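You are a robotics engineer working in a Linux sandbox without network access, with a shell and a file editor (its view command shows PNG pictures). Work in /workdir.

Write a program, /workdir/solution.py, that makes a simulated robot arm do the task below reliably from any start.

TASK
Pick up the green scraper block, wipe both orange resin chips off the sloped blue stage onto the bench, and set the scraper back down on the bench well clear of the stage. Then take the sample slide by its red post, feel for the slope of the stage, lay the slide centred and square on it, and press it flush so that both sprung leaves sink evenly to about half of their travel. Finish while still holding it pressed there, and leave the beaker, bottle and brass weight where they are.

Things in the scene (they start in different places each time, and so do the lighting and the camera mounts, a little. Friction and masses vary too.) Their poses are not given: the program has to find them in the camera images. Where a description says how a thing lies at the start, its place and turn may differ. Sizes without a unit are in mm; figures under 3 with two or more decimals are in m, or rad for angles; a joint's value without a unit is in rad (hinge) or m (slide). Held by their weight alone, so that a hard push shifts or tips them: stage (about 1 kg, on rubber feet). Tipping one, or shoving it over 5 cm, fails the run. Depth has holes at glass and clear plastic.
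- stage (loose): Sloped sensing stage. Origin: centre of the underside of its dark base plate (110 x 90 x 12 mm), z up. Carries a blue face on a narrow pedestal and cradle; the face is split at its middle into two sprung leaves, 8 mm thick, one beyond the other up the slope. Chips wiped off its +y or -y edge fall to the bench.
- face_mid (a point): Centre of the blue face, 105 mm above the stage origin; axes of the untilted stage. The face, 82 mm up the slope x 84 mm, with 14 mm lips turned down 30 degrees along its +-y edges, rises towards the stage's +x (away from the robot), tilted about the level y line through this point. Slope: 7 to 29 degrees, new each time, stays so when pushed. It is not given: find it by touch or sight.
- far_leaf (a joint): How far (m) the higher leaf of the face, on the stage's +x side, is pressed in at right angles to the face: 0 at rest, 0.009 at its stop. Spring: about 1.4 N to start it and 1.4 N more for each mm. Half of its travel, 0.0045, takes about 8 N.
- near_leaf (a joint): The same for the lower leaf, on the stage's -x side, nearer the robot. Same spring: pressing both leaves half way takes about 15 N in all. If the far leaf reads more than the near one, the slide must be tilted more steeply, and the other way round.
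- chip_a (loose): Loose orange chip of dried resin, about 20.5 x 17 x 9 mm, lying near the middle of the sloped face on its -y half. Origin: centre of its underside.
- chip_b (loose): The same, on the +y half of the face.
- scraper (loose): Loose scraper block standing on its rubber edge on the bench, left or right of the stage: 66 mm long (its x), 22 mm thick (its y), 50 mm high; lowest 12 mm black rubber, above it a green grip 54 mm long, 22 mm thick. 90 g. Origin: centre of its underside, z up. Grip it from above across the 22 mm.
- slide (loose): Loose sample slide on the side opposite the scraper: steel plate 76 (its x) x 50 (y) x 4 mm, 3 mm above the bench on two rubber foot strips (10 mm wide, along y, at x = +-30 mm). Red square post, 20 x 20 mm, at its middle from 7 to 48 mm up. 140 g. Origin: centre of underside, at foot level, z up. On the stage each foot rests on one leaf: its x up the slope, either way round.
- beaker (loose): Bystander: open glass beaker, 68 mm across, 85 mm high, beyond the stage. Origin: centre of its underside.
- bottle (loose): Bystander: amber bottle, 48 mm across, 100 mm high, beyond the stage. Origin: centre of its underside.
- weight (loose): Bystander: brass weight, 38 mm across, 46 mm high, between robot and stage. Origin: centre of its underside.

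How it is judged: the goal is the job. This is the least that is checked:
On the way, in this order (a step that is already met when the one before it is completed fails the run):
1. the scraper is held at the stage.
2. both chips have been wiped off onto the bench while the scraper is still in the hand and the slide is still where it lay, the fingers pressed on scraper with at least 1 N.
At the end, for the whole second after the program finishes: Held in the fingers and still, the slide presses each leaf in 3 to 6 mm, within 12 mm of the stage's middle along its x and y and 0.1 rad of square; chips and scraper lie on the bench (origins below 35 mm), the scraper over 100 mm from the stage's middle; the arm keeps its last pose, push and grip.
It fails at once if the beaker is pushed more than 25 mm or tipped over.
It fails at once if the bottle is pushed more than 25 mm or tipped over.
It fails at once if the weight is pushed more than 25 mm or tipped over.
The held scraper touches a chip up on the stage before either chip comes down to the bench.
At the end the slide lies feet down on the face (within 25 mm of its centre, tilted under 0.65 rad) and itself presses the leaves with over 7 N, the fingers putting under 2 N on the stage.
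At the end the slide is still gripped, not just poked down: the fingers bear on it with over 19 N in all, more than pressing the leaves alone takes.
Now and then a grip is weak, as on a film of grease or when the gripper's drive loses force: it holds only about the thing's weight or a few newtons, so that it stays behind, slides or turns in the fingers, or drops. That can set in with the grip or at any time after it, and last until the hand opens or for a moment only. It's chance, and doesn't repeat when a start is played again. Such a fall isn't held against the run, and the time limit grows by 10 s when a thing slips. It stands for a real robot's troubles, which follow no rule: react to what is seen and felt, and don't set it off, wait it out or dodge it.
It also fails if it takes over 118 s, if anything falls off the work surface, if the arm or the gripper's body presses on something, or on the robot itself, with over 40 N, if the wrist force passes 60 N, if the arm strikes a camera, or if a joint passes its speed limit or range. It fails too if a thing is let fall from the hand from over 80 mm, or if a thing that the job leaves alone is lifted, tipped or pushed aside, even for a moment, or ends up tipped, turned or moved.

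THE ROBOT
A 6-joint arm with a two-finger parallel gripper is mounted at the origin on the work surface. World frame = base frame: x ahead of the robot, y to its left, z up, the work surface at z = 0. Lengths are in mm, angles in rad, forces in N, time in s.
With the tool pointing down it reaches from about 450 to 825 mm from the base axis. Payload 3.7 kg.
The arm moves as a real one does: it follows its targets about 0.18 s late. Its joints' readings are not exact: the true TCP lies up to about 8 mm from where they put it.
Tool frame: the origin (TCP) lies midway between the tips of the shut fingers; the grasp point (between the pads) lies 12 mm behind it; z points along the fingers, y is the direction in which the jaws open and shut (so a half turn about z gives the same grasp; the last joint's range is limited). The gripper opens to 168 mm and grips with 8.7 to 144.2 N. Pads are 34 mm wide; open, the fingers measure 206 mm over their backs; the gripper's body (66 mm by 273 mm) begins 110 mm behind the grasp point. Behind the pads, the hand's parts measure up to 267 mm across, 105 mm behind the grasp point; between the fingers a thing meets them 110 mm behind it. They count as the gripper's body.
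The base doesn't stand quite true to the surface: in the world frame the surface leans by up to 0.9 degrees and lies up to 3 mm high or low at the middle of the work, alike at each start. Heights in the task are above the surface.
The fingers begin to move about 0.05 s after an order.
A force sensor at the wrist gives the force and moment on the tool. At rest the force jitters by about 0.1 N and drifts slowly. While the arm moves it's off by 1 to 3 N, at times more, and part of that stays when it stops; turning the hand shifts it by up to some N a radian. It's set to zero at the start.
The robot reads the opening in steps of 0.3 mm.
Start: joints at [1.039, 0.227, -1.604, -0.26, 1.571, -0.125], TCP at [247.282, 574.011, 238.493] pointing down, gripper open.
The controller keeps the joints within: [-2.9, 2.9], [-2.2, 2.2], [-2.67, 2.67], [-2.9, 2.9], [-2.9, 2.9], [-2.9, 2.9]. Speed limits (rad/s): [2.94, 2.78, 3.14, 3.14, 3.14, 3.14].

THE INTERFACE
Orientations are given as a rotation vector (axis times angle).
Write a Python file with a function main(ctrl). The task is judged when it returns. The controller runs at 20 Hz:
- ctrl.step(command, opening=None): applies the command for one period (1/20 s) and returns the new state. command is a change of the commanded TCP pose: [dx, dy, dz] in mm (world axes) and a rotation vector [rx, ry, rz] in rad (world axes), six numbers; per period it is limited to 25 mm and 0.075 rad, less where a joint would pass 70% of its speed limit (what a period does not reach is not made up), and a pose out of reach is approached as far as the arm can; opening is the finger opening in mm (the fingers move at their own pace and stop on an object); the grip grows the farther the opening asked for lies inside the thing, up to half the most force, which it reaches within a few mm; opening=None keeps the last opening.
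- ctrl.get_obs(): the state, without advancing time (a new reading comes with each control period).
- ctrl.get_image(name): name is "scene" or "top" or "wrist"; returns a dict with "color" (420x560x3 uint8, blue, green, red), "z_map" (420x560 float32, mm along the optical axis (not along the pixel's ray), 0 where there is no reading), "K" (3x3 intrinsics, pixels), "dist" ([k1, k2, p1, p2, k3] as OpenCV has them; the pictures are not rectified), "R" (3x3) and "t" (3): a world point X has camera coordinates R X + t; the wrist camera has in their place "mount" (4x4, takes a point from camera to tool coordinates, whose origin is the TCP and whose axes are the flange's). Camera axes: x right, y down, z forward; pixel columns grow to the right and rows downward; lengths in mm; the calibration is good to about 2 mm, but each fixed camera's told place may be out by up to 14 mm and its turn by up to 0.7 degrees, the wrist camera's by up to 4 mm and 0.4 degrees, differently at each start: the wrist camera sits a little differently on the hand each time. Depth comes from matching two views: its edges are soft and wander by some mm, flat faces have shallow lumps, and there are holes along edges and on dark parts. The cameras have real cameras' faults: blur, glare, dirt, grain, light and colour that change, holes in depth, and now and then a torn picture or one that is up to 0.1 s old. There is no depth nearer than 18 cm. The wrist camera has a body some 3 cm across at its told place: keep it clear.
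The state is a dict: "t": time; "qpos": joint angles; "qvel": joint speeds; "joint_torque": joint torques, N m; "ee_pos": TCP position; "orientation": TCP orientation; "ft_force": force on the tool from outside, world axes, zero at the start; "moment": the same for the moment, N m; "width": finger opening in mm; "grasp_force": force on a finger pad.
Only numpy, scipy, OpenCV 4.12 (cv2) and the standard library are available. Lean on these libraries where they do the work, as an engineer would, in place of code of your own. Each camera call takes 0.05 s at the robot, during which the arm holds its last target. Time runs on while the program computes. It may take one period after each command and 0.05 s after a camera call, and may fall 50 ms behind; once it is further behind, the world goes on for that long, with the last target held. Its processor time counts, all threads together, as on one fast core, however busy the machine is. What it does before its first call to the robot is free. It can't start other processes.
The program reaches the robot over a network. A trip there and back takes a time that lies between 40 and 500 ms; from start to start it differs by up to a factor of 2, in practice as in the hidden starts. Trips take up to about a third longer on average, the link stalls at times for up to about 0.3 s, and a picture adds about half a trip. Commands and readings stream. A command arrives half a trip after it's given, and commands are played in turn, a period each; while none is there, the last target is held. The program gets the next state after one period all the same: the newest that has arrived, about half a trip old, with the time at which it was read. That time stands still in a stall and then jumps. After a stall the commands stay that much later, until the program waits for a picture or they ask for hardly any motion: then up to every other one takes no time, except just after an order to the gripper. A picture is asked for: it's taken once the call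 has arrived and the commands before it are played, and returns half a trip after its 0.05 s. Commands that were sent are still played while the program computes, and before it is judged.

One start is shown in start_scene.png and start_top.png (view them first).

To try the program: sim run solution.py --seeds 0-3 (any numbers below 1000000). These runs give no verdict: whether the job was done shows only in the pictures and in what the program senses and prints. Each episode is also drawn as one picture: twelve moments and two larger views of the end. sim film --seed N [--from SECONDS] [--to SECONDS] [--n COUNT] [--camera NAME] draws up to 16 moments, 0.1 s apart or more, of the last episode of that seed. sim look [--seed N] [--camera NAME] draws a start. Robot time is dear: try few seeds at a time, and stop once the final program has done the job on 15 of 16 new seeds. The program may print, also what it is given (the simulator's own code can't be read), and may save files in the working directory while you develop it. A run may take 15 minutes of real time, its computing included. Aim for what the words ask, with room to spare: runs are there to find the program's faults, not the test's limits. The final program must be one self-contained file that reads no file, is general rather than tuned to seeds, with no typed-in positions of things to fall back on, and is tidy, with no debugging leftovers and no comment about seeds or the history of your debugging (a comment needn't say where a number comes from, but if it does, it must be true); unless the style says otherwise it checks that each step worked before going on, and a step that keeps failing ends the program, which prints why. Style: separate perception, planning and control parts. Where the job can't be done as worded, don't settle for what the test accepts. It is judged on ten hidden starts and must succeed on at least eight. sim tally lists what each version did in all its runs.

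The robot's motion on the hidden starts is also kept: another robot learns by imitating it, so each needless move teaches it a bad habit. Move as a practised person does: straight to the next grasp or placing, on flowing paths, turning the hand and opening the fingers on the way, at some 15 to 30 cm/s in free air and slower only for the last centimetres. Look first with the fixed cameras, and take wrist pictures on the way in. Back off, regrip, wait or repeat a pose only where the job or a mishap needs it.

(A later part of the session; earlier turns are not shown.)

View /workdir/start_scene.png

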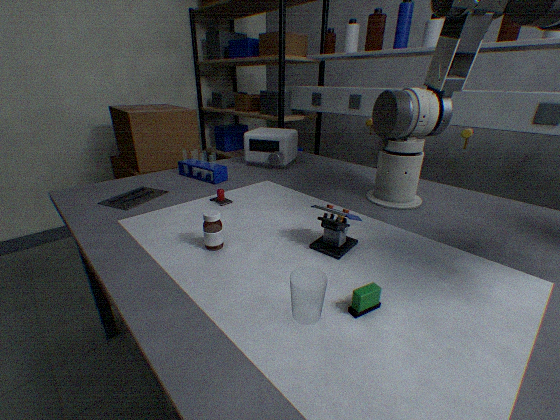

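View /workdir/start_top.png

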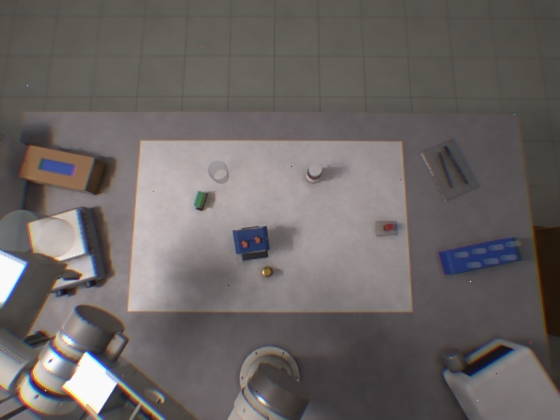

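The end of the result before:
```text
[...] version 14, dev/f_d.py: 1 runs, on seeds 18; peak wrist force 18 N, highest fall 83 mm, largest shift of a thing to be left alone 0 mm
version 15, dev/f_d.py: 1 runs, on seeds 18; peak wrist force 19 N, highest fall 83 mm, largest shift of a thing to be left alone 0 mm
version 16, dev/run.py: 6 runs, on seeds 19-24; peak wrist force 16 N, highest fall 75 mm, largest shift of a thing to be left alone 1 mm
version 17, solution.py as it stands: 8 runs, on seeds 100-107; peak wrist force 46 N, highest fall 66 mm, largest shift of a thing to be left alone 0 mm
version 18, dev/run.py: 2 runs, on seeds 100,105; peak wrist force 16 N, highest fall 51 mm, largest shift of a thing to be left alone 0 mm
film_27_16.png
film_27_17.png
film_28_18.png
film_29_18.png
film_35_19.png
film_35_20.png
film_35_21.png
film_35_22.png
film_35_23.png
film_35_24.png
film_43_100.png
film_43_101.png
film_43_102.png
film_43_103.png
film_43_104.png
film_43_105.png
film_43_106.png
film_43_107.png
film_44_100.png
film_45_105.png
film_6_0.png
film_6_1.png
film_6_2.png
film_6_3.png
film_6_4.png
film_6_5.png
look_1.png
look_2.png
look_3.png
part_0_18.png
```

View /workdir/pics/look_3.png

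```bash
cd /workdir/dev; cat an.py; cat rec.py; sed -n 364,392p src.py
```

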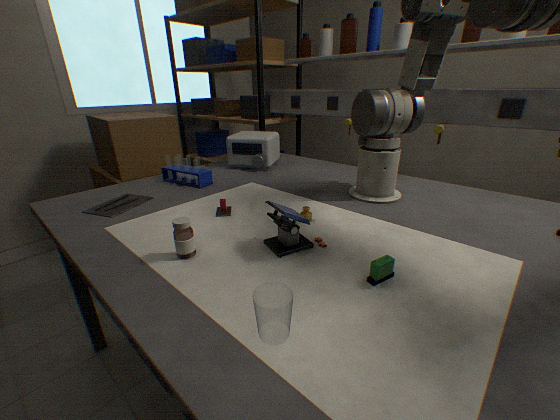

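```text
import sys,pickle;sys.path.insert(0,'/workdir')
from solution import *
from t1 import draw,pv
np.set_printoptions(precision=2,suppress=True,linewidth=200)
def load(n): return pickle.load(open('/workdir/data/%s.pkl'%n,'rb'))
def view(e): return View(e['cam'],e['im'],rigid(e['obs']['ee_pos'],e['obs']['orientation']) if e['cam']=='wrist' else None,e['obs']['width'])
def sheet(d,out='pics/a.png'):
    a=[]
    for e in d['ims']:
        img=e['im']['color'].copy();cv2.putText(img,'%.1f'%e['obs']['t'],(70,50),0,.8,(0,255,255),2);a.append(img[20:360,60:500])
    while len(a)%4:a.append(a[0]*0)
    cv2.imwrite(out,np.vstack([np.hstack(a[i:i+4]) for i in range(0,len(a),4)]))
def trace(d,t0,t1,face=None,held=None,k=1):
    for o in d['log'][::k]:
        if t0<o['t']<t1:
            T=rigid(o['ee_pos'],o['orientation'])
            if face is None: print('%.2f'%o['t'],o['ee_pos'],o['ft_force'],o['moment'],'%.1f %.1f'%(o['width'],o['grasp_force']),o['op'],o['cmd'][:3])
            else: print('%.2f'%o['t'],pv(np.linalg.inv(face)@T@held),o['ft_force']@face[:3,:3],(1000*o['moment']@face[:3,:3]).round(),'%.1f %.1f'%(o['width'],o['grasp_force']),o['cmd'][:3]@face[:3,:3])

import pickle as _pk, time as _tm, builtins as _bi
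def dbg(T): return np.r_[T[:3,3],np.degrees(Rotation.from_matrix(T[:3,:3]).as_euler('ZYX'))].round(2).tolist()
_main=main
class _Rec:
    def __init__(s,c): s.c=c;s.log=[];s.ims=[];s.ev=[]
    def get_obs(s): return s.c.get_obs()
    def step(s,cmd,opening=None):
        o=s.c.step(cmd,opening); s.log.append(dict(o,cmd=np.array(cmd),op=opening)); return o
    def get_image(s,n):
        im=s.c.get_image(n); j=_JOB[0]
        s.ims.append(dict(cam=n,im=im,obs=s.c.get_obs(),i=len(s.log),face=j.face,held=j.held,model=j.model and j.model.name,places=dict(j.places),target=j.arm.target)); return im
_JOB=[]
_init=Job.__init__
def _i(self,c): _JOB.append(self); _init(self,c)
Job.__init__=_i
def main(ctrl):
    r=_Rec(ctrl); name='r_%d'%int(_tm.time()*1e6%1e11)
    try: _main(r)
    finally:
        print('REC',name)
        _pk.dump(dict(log=r.log,ims=r.ims,face=_JOB[0].face,held=_JOB[0].held),open('/workdir/data/%s.pkl'%name,'wb'))
    if view.tool is not None:
        allowed &= view.valid & ~view.fingers
    places = np.where(view.valid[allowed, None], view.points[allowed], view.at_height(allowed, 35))
    allowed[allowed] = cKDTree(lookalikes[:, :2]).query(places[:, :2])[0] > 40
    blob, peak = strongest_blob(view, name, allowed)
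    points = view.at_height(blob, 38) if view.tool is None else view.points[blob]
    xy, yaw = outline(points)
    if name == "slide":
        yaw = plate_heading(view, xy)
    return Sighting(frame(*xy, 0, yaw), peak)


def spot_on_face(view, name, face):
    """Rough place of a thing that was left on the stage's face, or None."""
    mask = view.within(face, (-60, -65, 8), (60, 65, 55)) & (view.score[name] > CLEAR_COLOUR[name])
    mask &= ~view.fingers
    if mask.sum() < 150:
        return None
    xy, yaw = outline(local(face, view.points[mask]))
    return face @ frame(*xy, 0, yaw if name == "scraper" else 0.0)


def spot_beaker(view):
    """Place of the beaker, whose wall leaves a ring-shaped hole in the depth seen from above."""
    size = BEAKER_RADIUS * view.K[0, 0] / np.linalg.norm(view.eye - view.bench_point)
    radius = np.hypot(*(np.indices((37, 37)) - 18)) / size
    zones = ((radius > 0.6) & (radius < 1.0), radius < 0.25, (radius > 1.35) & (radius < 1.7))
    kernel = sum(gain * zone / zone.sum() for gain, zone in zip((1.0, -0.6, -0.6), zones))
    match = cv2.filter2D((~view.valid).astype(np.float32), -1, kernel)
```

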